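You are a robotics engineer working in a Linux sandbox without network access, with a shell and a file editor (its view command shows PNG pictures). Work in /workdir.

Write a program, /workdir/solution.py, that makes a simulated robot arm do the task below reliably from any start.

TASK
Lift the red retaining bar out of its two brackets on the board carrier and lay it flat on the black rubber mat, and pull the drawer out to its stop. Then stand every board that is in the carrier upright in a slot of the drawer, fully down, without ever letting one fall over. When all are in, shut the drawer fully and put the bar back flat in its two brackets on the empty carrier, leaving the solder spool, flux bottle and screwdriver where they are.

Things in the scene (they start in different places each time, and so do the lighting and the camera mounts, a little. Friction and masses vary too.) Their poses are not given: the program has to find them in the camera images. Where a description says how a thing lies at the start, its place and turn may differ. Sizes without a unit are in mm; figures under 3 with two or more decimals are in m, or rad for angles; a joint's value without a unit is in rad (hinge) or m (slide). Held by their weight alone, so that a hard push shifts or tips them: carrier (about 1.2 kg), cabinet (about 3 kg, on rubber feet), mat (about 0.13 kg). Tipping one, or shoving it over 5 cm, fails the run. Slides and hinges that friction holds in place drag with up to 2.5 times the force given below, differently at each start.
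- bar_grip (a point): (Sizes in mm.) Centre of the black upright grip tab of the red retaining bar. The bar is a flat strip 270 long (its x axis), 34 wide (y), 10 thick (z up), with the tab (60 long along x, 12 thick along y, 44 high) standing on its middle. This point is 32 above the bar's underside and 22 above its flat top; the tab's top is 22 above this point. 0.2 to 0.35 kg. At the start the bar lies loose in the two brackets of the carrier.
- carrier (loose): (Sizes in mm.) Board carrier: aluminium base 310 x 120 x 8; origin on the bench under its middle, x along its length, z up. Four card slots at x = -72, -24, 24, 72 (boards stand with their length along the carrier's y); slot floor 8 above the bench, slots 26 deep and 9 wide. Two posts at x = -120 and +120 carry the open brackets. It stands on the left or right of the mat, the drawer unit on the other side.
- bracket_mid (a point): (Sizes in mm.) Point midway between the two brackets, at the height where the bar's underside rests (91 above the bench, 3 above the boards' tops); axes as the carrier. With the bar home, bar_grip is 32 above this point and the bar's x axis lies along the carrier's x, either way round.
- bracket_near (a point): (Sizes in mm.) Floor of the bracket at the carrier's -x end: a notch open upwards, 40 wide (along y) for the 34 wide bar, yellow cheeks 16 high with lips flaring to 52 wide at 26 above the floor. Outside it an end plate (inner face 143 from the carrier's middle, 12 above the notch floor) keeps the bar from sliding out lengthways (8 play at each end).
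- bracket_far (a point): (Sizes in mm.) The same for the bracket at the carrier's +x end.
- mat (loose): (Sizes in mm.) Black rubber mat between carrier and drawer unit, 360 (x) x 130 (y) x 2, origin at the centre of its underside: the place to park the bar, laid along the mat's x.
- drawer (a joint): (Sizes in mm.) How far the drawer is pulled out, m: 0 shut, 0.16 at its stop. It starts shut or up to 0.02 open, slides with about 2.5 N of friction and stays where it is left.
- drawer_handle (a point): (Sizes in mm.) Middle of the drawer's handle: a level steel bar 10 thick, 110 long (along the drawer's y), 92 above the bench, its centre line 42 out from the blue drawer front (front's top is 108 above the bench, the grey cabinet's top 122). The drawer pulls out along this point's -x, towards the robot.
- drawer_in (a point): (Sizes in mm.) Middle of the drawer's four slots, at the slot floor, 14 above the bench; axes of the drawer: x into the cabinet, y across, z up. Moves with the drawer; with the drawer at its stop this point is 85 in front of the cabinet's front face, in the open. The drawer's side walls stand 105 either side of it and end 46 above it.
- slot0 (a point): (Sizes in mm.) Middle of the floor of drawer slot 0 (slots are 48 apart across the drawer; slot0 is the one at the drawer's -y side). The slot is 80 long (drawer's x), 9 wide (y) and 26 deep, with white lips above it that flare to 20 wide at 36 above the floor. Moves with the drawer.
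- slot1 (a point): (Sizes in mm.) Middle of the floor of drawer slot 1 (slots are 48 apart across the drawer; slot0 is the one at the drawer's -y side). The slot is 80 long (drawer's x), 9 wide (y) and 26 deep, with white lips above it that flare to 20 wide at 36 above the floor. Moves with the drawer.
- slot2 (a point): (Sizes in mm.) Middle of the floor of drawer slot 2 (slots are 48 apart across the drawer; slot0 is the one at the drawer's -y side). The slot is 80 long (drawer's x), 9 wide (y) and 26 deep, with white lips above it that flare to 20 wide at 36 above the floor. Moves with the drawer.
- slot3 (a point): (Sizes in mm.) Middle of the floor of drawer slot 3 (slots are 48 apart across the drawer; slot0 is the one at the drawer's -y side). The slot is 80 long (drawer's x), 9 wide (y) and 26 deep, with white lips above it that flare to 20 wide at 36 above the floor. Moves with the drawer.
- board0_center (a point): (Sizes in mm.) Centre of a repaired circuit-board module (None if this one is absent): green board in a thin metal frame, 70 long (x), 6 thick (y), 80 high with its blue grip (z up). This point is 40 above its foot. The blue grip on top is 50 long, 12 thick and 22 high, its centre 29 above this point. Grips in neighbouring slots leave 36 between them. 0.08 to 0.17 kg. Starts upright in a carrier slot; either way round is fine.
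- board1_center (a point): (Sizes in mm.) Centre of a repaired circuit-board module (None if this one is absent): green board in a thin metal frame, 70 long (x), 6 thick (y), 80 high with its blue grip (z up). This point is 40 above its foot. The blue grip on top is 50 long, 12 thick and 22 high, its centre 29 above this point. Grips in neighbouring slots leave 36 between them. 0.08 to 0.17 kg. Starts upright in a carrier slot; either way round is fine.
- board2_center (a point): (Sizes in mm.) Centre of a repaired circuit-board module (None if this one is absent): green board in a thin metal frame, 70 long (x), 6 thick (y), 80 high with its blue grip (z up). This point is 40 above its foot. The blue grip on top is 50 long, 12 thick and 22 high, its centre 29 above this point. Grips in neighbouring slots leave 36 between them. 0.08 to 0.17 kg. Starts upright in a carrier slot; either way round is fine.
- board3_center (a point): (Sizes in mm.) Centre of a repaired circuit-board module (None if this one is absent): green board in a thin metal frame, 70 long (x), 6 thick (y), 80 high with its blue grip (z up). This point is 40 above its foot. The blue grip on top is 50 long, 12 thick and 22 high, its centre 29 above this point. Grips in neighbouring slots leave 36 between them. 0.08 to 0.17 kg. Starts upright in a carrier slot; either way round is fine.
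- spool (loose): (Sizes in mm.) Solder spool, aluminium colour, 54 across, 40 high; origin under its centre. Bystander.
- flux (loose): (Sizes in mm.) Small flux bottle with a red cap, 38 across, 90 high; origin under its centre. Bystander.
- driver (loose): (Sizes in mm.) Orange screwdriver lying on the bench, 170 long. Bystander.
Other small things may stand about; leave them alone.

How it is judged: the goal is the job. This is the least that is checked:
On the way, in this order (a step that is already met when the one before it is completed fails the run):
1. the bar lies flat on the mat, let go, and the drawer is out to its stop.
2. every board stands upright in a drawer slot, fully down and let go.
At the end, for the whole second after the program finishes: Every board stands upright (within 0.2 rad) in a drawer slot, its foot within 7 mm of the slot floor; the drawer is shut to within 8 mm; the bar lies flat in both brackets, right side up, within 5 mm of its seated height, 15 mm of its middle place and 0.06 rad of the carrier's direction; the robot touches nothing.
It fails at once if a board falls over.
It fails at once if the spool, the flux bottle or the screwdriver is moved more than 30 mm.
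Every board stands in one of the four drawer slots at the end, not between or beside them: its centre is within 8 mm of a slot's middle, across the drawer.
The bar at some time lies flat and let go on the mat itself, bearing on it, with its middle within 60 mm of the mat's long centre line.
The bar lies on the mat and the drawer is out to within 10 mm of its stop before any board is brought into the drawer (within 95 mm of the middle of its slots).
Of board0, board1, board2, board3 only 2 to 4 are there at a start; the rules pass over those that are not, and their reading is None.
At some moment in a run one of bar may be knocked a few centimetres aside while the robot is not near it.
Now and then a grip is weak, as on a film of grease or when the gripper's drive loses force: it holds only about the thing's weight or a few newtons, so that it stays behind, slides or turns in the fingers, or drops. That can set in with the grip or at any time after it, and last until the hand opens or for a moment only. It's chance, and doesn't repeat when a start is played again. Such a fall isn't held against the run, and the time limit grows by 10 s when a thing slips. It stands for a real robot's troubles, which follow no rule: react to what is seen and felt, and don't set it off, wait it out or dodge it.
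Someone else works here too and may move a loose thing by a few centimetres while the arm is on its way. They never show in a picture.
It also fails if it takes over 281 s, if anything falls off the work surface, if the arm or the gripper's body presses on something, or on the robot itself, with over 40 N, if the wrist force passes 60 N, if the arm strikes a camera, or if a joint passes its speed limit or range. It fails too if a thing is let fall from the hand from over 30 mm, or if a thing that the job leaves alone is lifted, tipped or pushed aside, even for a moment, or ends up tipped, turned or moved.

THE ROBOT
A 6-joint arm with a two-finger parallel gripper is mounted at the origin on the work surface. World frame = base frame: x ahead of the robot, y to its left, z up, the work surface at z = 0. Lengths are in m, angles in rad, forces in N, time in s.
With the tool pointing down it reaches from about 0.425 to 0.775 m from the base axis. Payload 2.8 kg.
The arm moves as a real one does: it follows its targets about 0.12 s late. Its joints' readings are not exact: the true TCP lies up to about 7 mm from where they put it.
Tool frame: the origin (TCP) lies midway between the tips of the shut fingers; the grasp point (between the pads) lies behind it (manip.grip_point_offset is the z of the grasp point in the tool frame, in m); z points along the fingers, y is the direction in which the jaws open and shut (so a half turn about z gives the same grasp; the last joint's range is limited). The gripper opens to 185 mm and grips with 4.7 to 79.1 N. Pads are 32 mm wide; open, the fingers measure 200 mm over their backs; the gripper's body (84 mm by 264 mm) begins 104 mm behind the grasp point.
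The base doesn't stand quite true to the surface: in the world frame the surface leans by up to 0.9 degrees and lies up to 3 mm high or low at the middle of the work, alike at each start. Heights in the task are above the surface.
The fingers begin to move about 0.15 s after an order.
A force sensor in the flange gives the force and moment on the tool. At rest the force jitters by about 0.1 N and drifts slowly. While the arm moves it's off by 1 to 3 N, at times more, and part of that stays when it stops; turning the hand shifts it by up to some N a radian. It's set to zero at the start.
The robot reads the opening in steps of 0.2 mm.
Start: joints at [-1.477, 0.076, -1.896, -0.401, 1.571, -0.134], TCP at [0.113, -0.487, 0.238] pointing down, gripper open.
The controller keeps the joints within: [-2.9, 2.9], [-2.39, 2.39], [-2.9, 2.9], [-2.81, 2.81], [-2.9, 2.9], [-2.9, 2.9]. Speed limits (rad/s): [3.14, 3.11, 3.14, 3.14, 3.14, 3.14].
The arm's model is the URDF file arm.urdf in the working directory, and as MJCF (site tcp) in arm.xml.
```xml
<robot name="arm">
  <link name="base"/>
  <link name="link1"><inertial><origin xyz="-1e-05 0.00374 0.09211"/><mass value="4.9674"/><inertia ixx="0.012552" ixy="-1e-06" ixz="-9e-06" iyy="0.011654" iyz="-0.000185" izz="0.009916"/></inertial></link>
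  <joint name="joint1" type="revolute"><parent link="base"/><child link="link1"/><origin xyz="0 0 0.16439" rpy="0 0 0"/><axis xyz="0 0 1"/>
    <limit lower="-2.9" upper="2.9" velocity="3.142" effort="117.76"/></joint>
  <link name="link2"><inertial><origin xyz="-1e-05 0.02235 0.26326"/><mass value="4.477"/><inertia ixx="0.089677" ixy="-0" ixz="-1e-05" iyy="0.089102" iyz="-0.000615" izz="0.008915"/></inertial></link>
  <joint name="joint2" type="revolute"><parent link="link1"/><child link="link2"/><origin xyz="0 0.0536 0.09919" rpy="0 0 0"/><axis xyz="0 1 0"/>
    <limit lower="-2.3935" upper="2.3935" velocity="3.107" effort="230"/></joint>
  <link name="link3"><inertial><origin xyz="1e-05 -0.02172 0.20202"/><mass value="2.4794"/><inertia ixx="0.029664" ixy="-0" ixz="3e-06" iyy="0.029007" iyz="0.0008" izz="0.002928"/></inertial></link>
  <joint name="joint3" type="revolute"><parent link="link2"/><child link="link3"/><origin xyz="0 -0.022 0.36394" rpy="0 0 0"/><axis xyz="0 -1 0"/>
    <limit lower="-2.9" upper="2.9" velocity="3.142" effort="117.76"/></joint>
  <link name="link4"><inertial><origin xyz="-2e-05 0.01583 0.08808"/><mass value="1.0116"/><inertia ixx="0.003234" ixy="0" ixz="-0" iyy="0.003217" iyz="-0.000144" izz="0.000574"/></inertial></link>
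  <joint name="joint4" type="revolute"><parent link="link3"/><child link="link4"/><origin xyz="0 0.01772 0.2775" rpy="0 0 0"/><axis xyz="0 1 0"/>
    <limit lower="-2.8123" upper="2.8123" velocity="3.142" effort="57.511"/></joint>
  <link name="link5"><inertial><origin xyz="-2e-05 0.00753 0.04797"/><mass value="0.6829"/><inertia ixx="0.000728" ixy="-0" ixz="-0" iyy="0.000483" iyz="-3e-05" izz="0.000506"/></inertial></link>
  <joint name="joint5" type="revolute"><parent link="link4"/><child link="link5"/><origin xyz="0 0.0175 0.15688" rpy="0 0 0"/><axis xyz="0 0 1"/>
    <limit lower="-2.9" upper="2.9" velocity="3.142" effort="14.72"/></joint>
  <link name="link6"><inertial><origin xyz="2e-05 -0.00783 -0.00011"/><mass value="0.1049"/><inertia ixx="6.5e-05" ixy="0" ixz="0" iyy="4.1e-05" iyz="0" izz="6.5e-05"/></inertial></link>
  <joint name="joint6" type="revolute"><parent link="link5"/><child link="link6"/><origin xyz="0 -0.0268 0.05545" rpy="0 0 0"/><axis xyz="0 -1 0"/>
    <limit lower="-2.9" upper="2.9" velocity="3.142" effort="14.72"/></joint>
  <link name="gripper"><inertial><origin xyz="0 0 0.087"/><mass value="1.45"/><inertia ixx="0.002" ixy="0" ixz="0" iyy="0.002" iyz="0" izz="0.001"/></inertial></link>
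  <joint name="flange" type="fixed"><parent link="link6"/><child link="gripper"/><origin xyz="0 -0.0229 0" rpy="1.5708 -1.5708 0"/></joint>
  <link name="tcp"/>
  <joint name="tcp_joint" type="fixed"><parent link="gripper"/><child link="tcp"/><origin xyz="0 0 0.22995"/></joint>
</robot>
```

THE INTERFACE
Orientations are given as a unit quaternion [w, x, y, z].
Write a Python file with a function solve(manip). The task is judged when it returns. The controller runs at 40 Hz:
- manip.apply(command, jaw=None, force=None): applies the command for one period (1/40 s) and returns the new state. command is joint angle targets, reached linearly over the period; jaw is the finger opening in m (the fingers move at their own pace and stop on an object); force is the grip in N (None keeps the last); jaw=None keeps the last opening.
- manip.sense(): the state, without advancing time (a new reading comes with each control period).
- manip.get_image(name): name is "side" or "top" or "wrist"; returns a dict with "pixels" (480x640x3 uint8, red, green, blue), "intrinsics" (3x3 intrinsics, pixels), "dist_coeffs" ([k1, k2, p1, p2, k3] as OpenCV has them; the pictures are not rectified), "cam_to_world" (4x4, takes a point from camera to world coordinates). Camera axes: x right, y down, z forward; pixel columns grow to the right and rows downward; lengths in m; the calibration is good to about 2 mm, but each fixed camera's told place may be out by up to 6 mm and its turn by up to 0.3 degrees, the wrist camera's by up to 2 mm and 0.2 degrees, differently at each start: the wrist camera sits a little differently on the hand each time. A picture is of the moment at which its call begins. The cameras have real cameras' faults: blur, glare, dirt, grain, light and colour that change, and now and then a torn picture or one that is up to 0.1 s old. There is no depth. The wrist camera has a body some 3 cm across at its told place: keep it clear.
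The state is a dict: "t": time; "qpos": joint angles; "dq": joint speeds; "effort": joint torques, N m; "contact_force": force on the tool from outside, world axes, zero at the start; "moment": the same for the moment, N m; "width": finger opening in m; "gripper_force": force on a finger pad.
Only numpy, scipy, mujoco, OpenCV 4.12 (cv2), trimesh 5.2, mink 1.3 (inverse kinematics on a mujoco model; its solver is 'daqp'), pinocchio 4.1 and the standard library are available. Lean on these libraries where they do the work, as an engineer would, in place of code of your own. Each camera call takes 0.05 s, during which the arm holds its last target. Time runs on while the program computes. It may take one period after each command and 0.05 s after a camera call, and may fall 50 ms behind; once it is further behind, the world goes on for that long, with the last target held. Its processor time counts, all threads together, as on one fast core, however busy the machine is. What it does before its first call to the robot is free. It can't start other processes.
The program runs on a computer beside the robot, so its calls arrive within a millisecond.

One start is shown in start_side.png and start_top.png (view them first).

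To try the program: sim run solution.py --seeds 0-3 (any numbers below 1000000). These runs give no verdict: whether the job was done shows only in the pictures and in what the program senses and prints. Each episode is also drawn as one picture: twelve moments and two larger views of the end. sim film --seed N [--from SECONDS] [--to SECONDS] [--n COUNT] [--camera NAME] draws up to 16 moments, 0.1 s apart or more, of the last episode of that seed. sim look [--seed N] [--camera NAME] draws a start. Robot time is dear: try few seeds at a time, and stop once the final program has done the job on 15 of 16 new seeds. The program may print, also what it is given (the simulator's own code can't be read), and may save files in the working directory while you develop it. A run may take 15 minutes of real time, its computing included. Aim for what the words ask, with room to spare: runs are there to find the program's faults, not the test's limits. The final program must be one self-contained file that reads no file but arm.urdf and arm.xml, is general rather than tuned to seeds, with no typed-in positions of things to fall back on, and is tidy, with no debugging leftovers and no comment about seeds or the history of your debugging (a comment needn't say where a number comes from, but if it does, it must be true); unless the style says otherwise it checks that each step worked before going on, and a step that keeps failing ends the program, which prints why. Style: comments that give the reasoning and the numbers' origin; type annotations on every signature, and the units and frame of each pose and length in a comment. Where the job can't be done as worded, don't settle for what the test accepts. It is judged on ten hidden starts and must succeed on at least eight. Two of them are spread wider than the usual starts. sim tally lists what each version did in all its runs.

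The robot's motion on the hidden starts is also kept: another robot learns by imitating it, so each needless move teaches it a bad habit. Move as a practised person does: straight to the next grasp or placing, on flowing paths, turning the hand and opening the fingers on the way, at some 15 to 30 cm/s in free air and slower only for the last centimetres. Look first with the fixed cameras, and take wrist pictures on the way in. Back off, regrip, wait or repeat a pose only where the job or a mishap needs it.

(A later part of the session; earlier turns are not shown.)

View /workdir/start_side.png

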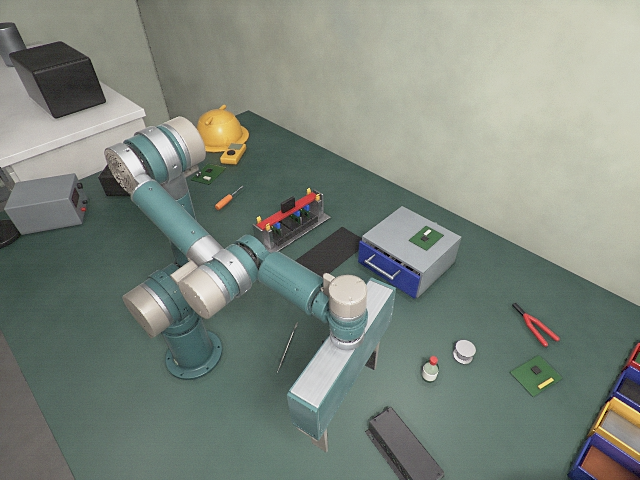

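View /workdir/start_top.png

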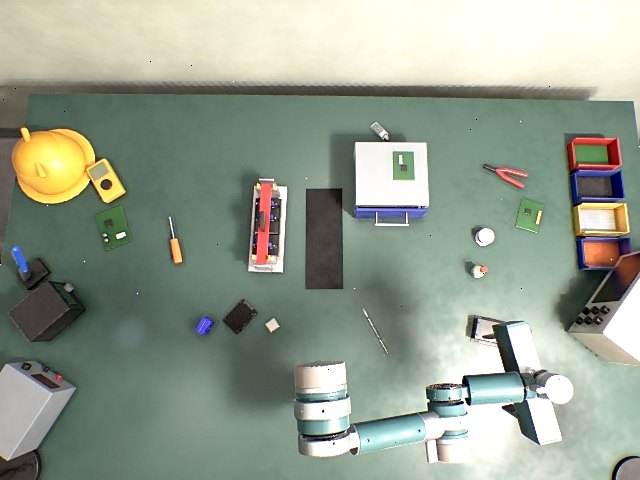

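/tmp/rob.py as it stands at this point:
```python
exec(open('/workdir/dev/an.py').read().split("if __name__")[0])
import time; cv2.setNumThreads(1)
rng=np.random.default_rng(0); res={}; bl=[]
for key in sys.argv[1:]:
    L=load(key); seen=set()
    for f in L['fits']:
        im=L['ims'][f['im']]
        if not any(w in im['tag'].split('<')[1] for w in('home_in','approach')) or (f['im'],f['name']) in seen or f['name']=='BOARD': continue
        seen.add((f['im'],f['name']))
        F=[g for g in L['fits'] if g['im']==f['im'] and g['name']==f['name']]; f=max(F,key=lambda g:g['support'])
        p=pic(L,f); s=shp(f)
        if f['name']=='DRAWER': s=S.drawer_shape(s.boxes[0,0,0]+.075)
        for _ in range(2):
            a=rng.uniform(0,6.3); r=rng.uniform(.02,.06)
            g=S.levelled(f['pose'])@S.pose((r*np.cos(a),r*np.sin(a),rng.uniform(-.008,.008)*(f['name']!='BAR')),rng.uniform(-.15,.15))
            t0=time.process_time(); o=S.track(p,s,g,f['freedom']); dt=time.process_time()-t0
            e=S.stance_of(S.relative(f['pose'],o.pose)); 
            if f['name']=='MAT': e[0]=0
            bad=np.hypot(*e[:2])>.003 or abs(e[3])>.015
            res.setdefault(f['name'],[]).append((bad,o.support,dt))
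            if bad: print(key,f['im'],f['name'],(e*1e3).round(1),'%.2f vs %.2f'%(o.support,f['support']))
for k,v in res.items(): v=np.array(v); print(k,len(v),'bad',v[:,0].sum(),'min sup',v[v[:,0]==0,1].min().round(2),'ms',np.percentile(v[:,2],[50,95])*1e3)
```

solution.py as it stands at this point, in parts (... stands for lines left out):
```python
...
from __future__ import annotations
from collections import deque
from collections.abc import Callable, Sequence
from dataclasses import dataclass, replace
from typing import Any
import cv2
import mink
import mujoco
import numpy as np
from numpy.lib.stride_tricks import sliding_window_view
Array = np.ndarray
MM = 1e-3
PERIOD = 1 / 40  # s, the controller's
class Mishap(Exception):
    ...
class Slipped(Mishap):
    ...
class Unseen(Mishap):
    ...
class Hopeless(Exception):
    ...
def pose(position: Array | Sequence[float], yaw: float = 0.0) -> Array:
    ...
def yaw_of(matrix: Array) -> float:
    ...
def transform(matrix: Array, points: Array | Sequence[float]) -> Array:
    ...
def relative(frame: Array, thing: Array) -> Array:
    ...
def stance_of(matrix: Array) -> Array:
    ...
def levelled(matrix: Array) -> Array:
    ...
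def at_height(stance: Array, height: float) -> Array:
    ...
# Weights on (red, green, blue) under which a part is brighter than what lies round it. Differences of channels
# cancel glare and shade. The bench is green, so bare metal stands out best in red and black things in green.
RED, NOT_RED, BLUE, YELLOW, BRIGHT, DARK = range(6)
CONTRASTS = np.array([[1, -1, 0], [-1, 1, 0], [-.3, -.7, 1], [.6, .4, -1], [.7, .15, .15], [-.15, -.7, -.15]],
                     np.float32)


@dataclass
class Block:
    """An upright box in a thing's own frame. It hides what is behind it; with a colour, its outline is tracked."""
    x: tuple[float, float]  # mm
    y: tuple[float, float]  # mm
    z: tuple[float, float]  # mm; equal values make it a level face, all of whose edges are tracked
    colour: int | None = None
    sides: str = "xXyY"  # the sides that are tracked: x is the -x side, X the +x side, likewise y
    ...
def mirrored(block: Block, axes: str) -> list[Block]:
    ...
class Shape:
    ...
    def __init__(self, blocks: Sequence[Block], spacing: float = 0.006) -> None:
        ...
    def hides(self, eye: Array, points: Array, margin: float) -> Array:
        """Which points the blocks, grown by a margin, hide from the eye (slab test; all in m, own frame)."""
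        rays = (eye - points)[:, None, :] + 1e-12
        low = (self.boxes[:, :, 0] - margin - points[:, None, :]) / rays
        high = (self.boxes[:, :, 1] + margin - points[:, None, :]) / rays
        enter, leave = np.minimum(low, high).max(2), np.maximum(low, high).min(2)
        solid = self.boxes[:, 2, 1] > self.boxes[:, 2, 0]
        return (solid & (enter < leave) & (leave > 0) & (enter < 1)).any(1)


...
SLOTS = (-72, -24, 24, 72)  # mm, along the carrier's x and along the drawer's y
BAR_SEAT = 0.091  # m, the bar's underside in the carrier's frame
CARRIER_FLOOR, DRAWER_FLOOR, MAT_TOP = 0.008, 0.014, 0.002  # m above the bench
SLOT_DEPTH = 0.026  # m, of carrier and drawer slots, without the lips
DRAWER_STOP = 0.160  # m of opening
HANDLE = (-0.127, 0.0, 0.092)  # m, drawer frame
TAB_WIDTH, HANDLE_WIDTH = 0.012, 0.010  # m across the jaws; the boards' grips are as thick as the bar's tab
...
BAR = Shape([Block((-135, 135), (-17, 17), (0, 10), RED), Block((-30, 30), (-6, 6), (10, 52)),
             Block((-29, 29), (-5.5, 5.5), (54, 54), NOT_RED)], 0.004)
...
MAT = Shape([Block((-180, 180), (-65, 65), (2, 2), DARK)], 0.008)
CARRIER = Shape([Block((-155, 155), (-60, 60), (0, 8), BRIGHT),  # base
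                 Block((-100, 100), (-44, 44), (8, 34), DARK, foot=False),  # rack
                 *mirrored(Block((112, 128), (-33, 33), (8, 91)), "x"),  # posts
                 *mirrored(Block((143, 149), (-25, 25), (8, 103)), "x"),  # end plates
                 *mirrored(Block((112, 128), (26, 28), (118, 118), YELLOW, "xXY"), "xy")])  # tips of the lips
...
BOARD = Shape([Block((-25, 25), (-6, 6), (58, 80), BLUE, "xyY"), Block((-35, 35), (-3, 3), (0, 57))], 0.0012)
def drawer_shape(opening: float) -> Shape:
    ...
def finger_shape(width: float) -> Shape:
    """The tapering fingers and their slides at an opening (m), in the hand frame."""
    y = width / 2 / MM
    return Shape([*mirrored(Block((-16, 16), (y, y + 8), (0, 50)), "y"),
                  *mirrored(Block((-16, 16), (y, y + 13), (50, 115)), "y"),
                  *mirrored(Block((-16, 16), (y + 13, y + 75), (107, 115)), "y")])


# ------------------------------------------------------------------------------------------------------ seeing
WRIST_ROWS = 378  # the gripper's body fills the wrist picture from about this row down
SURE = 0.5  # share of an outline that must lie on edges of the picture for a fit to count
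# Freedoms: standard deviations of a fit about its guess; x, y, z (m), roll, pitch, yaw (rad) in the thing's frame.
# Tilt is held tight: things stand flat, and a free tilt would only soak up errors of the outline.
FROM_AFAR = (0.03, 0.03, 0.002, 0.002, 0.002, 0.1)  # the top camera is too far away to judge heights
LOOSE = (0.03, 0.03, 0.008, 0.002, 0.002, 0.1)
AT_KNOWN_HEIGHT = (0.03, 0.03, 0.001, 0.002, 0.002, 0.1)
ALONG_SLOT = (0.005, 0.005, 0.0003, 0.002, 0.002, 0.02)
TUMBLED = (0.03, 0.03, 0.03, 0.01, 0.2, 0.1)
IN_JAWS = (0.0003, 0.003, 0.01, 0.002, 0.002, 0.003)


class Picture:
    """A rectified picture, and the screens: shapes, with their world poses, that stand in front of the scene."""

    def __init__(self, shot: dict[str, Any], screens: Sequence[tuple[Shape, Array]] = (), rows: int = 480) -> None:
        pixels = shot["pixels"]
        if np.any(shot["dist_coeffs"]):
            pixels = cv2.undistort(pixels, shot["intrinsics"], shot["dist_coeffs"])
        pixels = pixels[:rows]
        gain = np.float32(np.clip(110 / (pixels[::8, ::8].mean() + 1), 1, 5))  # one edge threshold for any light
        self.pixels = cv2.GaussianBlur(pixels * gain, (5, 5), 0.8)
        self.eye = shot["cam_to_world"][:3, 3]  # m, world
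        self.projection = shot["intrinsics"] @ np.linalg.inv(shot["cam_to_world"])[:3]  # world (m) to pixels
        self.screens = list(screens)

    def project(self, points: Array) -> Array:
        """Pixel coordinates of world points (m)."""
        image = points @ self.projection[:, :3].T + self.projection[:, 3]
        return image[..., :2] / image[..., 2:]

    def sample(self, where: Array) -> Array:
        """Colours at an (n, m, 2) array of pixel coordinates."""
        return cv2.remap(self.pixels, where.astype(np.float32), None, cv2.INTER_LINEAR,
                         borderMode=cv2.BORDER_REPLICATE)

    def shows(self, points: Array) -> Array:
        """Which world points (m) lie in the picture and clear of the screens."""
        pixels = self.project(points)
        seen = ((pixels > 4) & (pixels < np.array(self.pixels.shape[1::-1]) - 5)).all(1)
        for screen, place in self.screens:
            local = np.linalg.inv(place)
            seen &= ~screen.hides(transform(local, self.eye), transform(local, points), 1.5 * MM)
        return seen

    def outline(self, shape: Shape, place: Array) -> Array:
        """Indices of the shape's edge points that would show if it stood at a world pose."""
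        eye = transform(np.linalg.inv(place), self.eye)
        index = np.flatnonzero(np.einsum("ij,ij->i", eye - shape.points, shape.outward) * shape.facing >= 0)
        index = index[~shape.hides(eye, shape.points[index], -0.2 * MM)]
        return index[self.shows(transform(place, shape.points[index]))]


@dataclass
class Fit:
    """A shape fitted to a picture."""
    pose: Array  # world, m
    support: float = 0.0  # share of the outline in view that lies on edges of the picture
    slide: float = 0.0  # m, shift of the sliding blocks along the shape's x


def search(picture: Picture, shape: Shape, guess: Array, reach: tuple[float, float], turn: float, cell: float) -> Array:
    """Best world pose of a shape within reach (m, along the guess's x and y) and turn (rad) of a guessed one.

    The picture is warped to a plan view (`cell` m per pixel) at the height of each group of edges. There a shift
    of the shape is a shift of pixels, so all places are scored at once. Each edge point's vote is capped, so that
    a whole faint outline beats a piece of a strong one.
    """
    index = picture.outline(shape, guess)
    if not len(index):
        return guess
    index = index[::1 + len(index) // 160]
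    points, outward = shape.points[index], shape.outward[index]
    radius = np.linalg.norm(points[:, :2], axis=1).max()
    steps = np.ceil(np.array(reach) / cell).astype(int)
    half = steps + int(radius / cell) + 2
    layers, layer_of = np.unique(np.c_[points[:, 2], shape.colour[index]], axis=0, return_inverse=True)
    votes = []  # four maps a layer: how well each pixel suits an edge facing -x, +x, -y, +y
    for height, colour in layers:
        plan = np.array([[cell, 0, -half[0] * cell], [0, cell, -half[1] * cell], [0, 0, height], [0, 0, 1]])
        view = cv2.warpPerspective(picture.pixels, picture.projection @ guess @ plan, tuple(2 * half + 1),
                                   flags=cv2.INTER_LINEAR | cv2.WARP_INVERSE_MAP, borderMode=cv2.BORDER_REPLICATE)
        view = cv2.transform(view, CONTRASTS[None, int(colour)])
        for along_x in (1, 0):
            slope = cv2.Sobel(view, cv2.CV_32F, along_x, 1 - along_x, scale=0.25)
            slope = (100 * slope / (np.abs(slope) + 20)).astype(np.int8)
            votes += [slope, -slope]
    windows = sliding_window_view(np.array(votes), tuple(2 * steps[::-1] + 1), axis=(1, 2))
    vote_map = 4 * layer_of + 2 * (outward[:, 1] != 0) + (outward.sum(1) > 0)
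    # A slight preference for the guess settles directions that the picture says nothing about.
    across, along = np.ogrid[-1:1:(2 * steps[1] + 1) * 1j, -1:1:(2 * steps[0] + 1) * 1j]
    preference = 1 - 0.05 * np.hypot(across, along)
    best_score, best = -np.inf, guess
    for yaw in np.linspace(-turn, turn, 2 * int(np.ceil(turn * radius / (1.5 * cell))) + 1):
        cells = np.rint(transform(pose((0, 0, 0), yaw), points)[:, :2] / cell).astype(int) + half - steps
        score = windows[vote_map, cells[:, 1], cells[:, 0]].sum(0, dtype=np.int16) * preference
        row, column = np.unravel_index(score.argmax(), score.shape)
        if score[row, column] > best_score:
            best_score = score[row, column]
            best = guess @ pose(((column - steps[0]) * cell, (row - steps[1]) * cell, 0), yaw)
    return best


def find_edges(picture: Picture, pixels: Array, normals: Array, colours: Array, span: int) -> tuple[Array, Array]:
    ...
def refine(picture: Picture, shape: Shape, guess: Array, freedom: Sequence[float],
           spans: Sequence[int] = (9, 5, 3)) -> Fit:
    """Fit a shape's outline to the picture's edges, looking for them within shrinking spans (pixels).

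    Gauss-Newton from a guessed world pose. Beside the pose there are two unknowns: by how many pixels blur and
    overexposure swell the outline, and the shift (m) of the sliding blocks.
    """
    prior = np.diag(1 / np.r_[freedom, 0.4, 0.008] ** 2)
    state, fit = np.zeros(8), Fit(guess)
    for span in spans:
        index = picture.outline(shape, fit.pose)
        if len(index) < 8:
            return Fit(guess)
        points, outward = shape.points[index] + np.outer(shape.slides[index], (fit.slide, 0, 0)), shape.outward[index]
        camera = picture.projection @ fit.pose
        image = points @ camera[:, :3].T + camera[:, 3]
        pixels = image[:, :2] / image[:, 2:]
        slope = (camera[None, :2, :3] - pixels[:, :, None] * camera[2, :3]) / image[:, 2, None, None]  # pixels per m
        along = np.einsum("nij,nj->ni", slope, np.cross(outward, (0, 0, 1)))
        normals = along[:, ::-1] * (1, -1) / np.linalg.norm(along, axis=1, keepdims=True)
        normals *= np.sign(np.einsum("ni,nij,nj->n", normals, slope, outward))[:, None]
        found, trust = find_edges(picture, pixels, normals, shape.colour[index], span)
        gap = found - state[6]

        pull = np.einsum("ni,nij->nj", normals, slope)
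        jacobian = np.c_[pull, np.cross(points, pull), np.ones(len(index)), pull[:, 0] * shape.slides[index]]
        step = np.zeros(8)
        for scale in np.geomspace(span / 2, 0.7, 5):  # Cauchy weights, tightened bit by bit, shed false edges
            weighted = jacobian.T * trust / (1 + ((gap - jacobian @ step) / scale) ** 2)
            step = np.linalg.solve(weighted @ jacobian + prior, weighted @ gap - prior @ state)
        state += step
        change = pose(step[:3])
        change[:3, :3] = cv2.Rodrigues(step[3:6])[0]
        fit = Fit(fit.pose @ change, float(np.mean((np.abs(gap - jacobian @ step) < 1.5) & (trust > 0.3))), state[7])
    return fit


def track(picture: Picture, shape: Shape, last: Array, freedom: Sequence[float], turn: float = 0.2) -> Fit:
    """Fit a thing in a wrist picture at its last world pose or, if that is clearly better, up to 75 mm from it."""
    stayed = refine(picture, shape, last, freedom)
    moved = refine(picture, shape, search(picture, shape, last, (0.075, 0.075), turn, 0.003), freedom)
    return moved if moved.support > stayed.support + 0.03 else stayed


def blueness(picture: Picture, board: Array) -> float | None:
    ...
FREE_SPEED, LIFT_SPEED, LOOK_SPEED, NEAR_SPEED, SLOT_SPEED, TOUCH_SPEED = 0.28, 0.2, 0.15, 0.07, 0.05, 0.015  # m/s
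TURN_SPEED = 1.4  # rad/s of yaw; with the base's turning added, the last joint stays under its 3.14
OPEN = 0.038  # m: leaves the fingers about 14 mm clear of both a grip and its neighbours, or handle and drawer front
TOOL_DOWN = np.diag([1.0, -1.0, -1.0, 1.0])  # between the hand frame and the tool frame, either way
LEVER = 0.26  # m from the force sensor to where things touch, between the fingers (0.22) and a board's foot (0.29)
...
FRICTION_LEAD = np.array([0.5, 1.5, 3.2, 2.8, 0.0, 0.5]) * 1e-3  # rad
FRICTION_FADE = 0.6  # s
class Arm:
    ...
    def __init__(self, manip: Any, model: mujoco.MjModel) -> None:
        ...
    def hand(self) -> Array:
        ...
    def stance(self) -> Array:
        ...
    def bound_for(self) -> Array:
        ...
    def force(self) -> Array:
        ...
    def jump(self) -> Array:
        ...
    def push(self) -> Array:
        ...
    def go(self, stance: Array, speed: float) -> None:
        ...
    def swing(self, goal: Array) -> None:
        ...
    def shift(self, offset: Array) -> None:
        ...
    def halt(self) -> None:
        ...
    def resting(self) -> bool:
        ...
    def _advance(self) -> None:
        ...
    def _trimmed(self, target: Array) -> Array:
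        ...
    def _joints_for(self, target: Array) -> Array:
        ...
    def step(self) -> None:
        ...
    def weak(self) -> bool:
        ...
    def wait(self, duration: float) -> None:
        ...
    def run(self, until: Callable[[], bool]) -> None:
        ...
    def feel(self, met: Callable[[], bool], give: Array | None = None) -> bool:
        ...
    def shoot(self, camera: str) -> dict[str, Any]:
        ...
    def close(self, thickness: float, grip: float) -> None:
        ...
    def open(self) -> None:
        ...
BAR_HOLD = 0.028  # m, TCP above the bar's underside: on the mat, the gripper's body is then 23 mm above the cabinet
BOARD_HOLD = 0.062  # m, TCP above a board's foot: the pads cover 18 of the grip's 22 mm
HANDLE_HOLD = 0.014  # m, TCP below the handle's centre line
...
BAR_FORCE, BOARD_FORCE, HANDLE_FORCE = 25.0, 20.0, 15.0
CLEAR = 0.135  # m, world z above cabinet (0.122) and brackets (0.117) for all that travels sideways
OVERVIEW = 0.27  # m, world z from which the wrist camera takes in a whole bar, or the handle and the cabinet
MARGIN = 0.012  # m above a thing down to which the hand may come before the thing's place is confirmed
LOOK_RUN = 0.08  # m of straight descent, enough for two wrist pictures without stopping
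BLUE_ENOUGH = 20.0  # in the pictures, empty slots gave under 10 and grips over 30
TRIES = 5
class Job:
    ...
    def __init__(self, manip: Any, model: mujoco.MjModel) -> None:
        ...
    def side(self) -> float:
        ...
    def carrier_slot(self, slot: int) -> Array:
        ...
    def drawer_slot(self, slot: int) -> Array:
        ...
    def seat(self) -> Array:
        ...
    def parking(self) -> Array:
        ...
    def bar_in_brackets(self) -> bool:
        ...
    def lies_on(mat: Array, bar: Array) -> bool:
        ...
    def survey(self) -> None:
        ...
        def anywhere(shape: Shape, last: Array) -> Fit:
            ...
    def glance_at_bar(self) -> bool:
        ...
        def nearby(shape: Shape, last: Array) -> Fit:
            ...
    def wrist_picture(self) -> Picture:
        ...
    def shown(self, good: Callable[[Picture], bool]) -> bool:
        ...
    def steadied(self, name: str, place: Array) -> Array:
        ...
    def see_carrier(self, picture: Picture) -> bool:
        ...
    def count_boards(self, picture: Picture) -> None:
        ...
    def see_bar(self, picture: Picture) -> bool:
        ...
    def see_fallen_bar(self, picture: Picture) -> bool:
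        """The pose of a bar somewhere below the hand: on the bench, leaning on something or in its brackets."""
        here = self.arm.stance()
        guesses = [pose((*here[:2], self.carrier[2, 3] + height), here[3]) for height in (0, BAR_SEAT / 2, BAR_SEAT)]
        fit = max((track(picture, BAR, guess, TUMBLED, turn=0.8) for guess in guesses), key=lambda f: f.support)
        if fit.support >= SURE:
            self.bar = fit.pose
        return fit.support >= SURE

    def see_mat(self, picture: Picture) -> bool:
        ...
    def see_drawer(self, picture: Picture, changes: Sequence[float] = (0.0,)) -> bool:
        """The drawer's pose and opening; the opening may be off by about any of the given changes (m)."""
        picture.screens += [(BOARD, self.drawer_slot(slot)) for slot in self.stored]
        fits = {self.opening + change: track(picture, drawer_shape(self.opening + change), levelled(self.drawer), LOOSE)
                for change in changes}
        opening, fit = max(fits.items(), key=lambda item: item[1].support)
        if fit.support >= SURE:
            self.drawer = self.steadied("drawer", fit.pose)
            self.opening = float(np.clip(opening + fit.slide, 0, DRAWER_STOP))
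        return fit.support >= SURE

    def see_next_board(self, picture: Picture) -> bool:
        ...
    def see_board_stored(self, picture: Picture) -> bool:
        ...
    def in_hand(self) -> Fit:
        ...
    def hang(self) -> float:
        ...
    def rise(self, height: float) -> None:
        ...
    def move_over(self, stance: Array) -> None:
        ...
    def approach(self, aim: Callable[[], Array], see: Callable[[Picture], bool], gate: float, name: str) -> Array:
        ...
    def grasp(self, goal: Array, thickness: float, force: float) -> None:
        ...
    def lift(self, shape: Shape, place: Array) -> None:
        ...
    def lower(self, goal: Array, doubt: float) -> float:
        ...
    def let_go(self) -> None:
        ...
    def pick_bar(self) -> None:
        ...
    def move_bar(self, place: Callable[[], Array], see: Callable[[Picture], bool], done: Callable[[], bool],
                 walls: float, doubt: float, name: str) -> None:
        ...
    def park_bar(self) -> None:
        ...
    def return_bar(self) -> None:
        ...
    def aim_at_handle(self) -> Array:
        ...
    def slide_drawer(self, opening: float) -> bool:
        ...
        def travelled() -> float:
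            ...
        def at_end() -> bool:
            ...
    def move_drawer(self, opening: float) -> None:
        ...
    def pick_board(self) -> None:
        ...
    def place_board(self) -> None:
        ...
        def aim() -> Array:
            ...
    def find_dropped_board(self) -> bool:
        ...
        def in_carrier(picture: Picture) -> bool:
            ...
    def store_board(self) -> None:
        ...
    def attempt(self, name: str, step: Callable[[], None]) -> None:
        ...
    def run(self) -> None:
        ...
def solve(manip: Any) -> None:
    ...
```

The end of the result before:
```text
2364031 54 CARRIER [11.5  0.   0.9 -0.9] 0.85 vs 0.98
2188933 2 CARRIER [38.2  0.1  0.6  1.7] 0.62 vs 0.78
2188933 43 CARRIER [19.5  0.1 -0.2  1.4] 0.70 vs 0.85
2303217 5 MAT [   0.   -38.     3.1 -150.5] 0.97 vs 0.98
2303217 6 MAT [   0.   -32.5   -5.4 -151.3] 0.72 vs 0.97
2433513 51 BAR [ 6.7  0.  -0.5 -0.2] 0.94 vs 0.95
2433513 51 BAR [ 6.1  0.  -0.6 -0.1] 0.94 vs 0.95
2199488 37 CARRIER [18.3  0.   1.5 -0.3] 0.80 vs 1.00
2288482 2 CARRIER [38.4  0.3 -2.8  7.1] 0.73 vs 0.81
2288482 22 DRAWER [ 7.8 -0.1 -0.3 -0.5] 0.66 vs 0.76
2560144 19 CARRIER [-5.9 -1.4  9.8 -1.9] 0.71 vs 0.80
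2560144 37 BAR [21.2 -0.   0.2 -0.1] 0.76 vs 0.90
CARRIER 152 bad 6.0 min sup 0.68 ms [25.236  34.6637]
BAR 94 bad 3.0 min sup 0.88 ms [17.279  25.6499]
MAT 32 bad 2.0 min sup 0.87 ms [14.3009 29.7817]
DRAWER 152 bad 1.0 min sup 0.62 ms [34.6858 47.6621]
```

```bash
cd /workdir; python - <<'E'
s=open('solution.py').read()
def rep(a,b):
    global s
    assert s.count(a)==1,(s.count(a),a); s=s.replace(a,b)
a=s.index("    def outline(self"); b=s.index("@dataclass\nclass Fit")
s=s[:a]+'''    def outline(self, shape: Shape, place: Array) -> Array:
        """Indices of the shape's edge points that would show if it stood at a world pose."""
        index = shape.outline(transform(np.linalg.inv(place), self.eye))
        return index[self.shows(transform(place, shape.points[index]))]


'''+s[b:]
rep('''        rays = (eye - points)[:, None, :] + 1e-12
        low = (self.boxes[:, :, 0] - margin - points[:, None, :]) / rays
        high = (self.boxes[:, :, 1] + margin - points[:, None, :]) / rays
        enter, leave = np.minimum(low, high).max(2), np.maximum(low, high).min(2)
        solid = self.boxes[:, 2, 1] > self.boxes[:, 2, 0]
        return (solid & (enter < leave) & (leave > 0) & (enter < 1)).any(1)
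''','''        solids = self.boxes[self.boxes[:, 2, 1] > self.boxes[:, 2, 0]]
        rays = (eye - points).T + 1e-12
        low, high = (solids[:, :, :1] - margin - points.T) / rays, (solids[:, :, 1:] + margin - points.T) / rays
        enter, leave = np.minimum(low, high).max(1), np.maximum(low, high).min(1)
        return ((enter < leave) & (leave > 0) & (enter < 1)).any(0)

    def outline(self, eye: Array) -> Array:
        """Indices of the edge points that make up the outline as seen from the eye (m, own frame)."""
        index = np.flatnonzero(np.einsum("ij,ij->i", eye - self.points, self.outward) * self.facing >= 0)
        return index[~self.hides(eye, self.points[index], -0.2 * MM)]
''')
rep('''    index = picture.outline(shape, guess)
    if not len(index):
        return guess
    index = index[::1 + len(index) // 160]''','''    index = shape.outline(transform(np.linalg.inv(guess), picture.eye))
    index = index[::1 + len(index) // 160]''')
rep('''    slide: float = 0.0  # m, shift of the sliding blocks along the shape's x
''','''    slide: float = 0.0  # m, shift of the sliding blocks along the shape's x
    points: int = 0  # number of outline points in view

    def merit(self) -> float:
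        """For choosing among fits of one thing: points on edges, less half of those that are not."""
        return self.points * (1.5 * self.support - 0.5)
''')
rep('''        fit = Fit(fit.pose @ change, float(np.mean((np.abs(gap - jacobian @ step) < 1.5) & (trust > 0.3))), state[7])
''','''        on_edge = (np.abs(gap - jacobian @ step) < 1.5) & (trust > 0.3)
        fit = Fit(fit.pose @ change, float(on_edge.mean()), state[7], len(index))
''')
rep("moved if moved.support > stayed.support + 0.03 else stayed","moved if moved.merit() > stayed.merit() + 2 else stayed")
rep("key=lambda f: f.support","key=Fit.merit")
rep("key=lambda item: item[1].support","key=lambda item: item[1].merit()")
open('solution.py','w').write(s)
E
python /tmp/rob.py 2364031 2188933 2303217 2433513 2199488 2288482 2560144
```

```text
2188933 8 DRAWER [-2.8  1.2  0.3 -3.3] 0.84 vs 0.90
CARRIER 152 bad 0.0 min sup 0.68 ms [22.4242 32.2229]
BAR 94 bad 0.0 min sup 0.88 ms [16.3036 23.8462]
MAT 32 bad 0.0 min sup 0.95 ms [15.255 25.142]
DRAWER 152 bad 1.0 min sup 0.6 ms [36.7365 56.7594]
```

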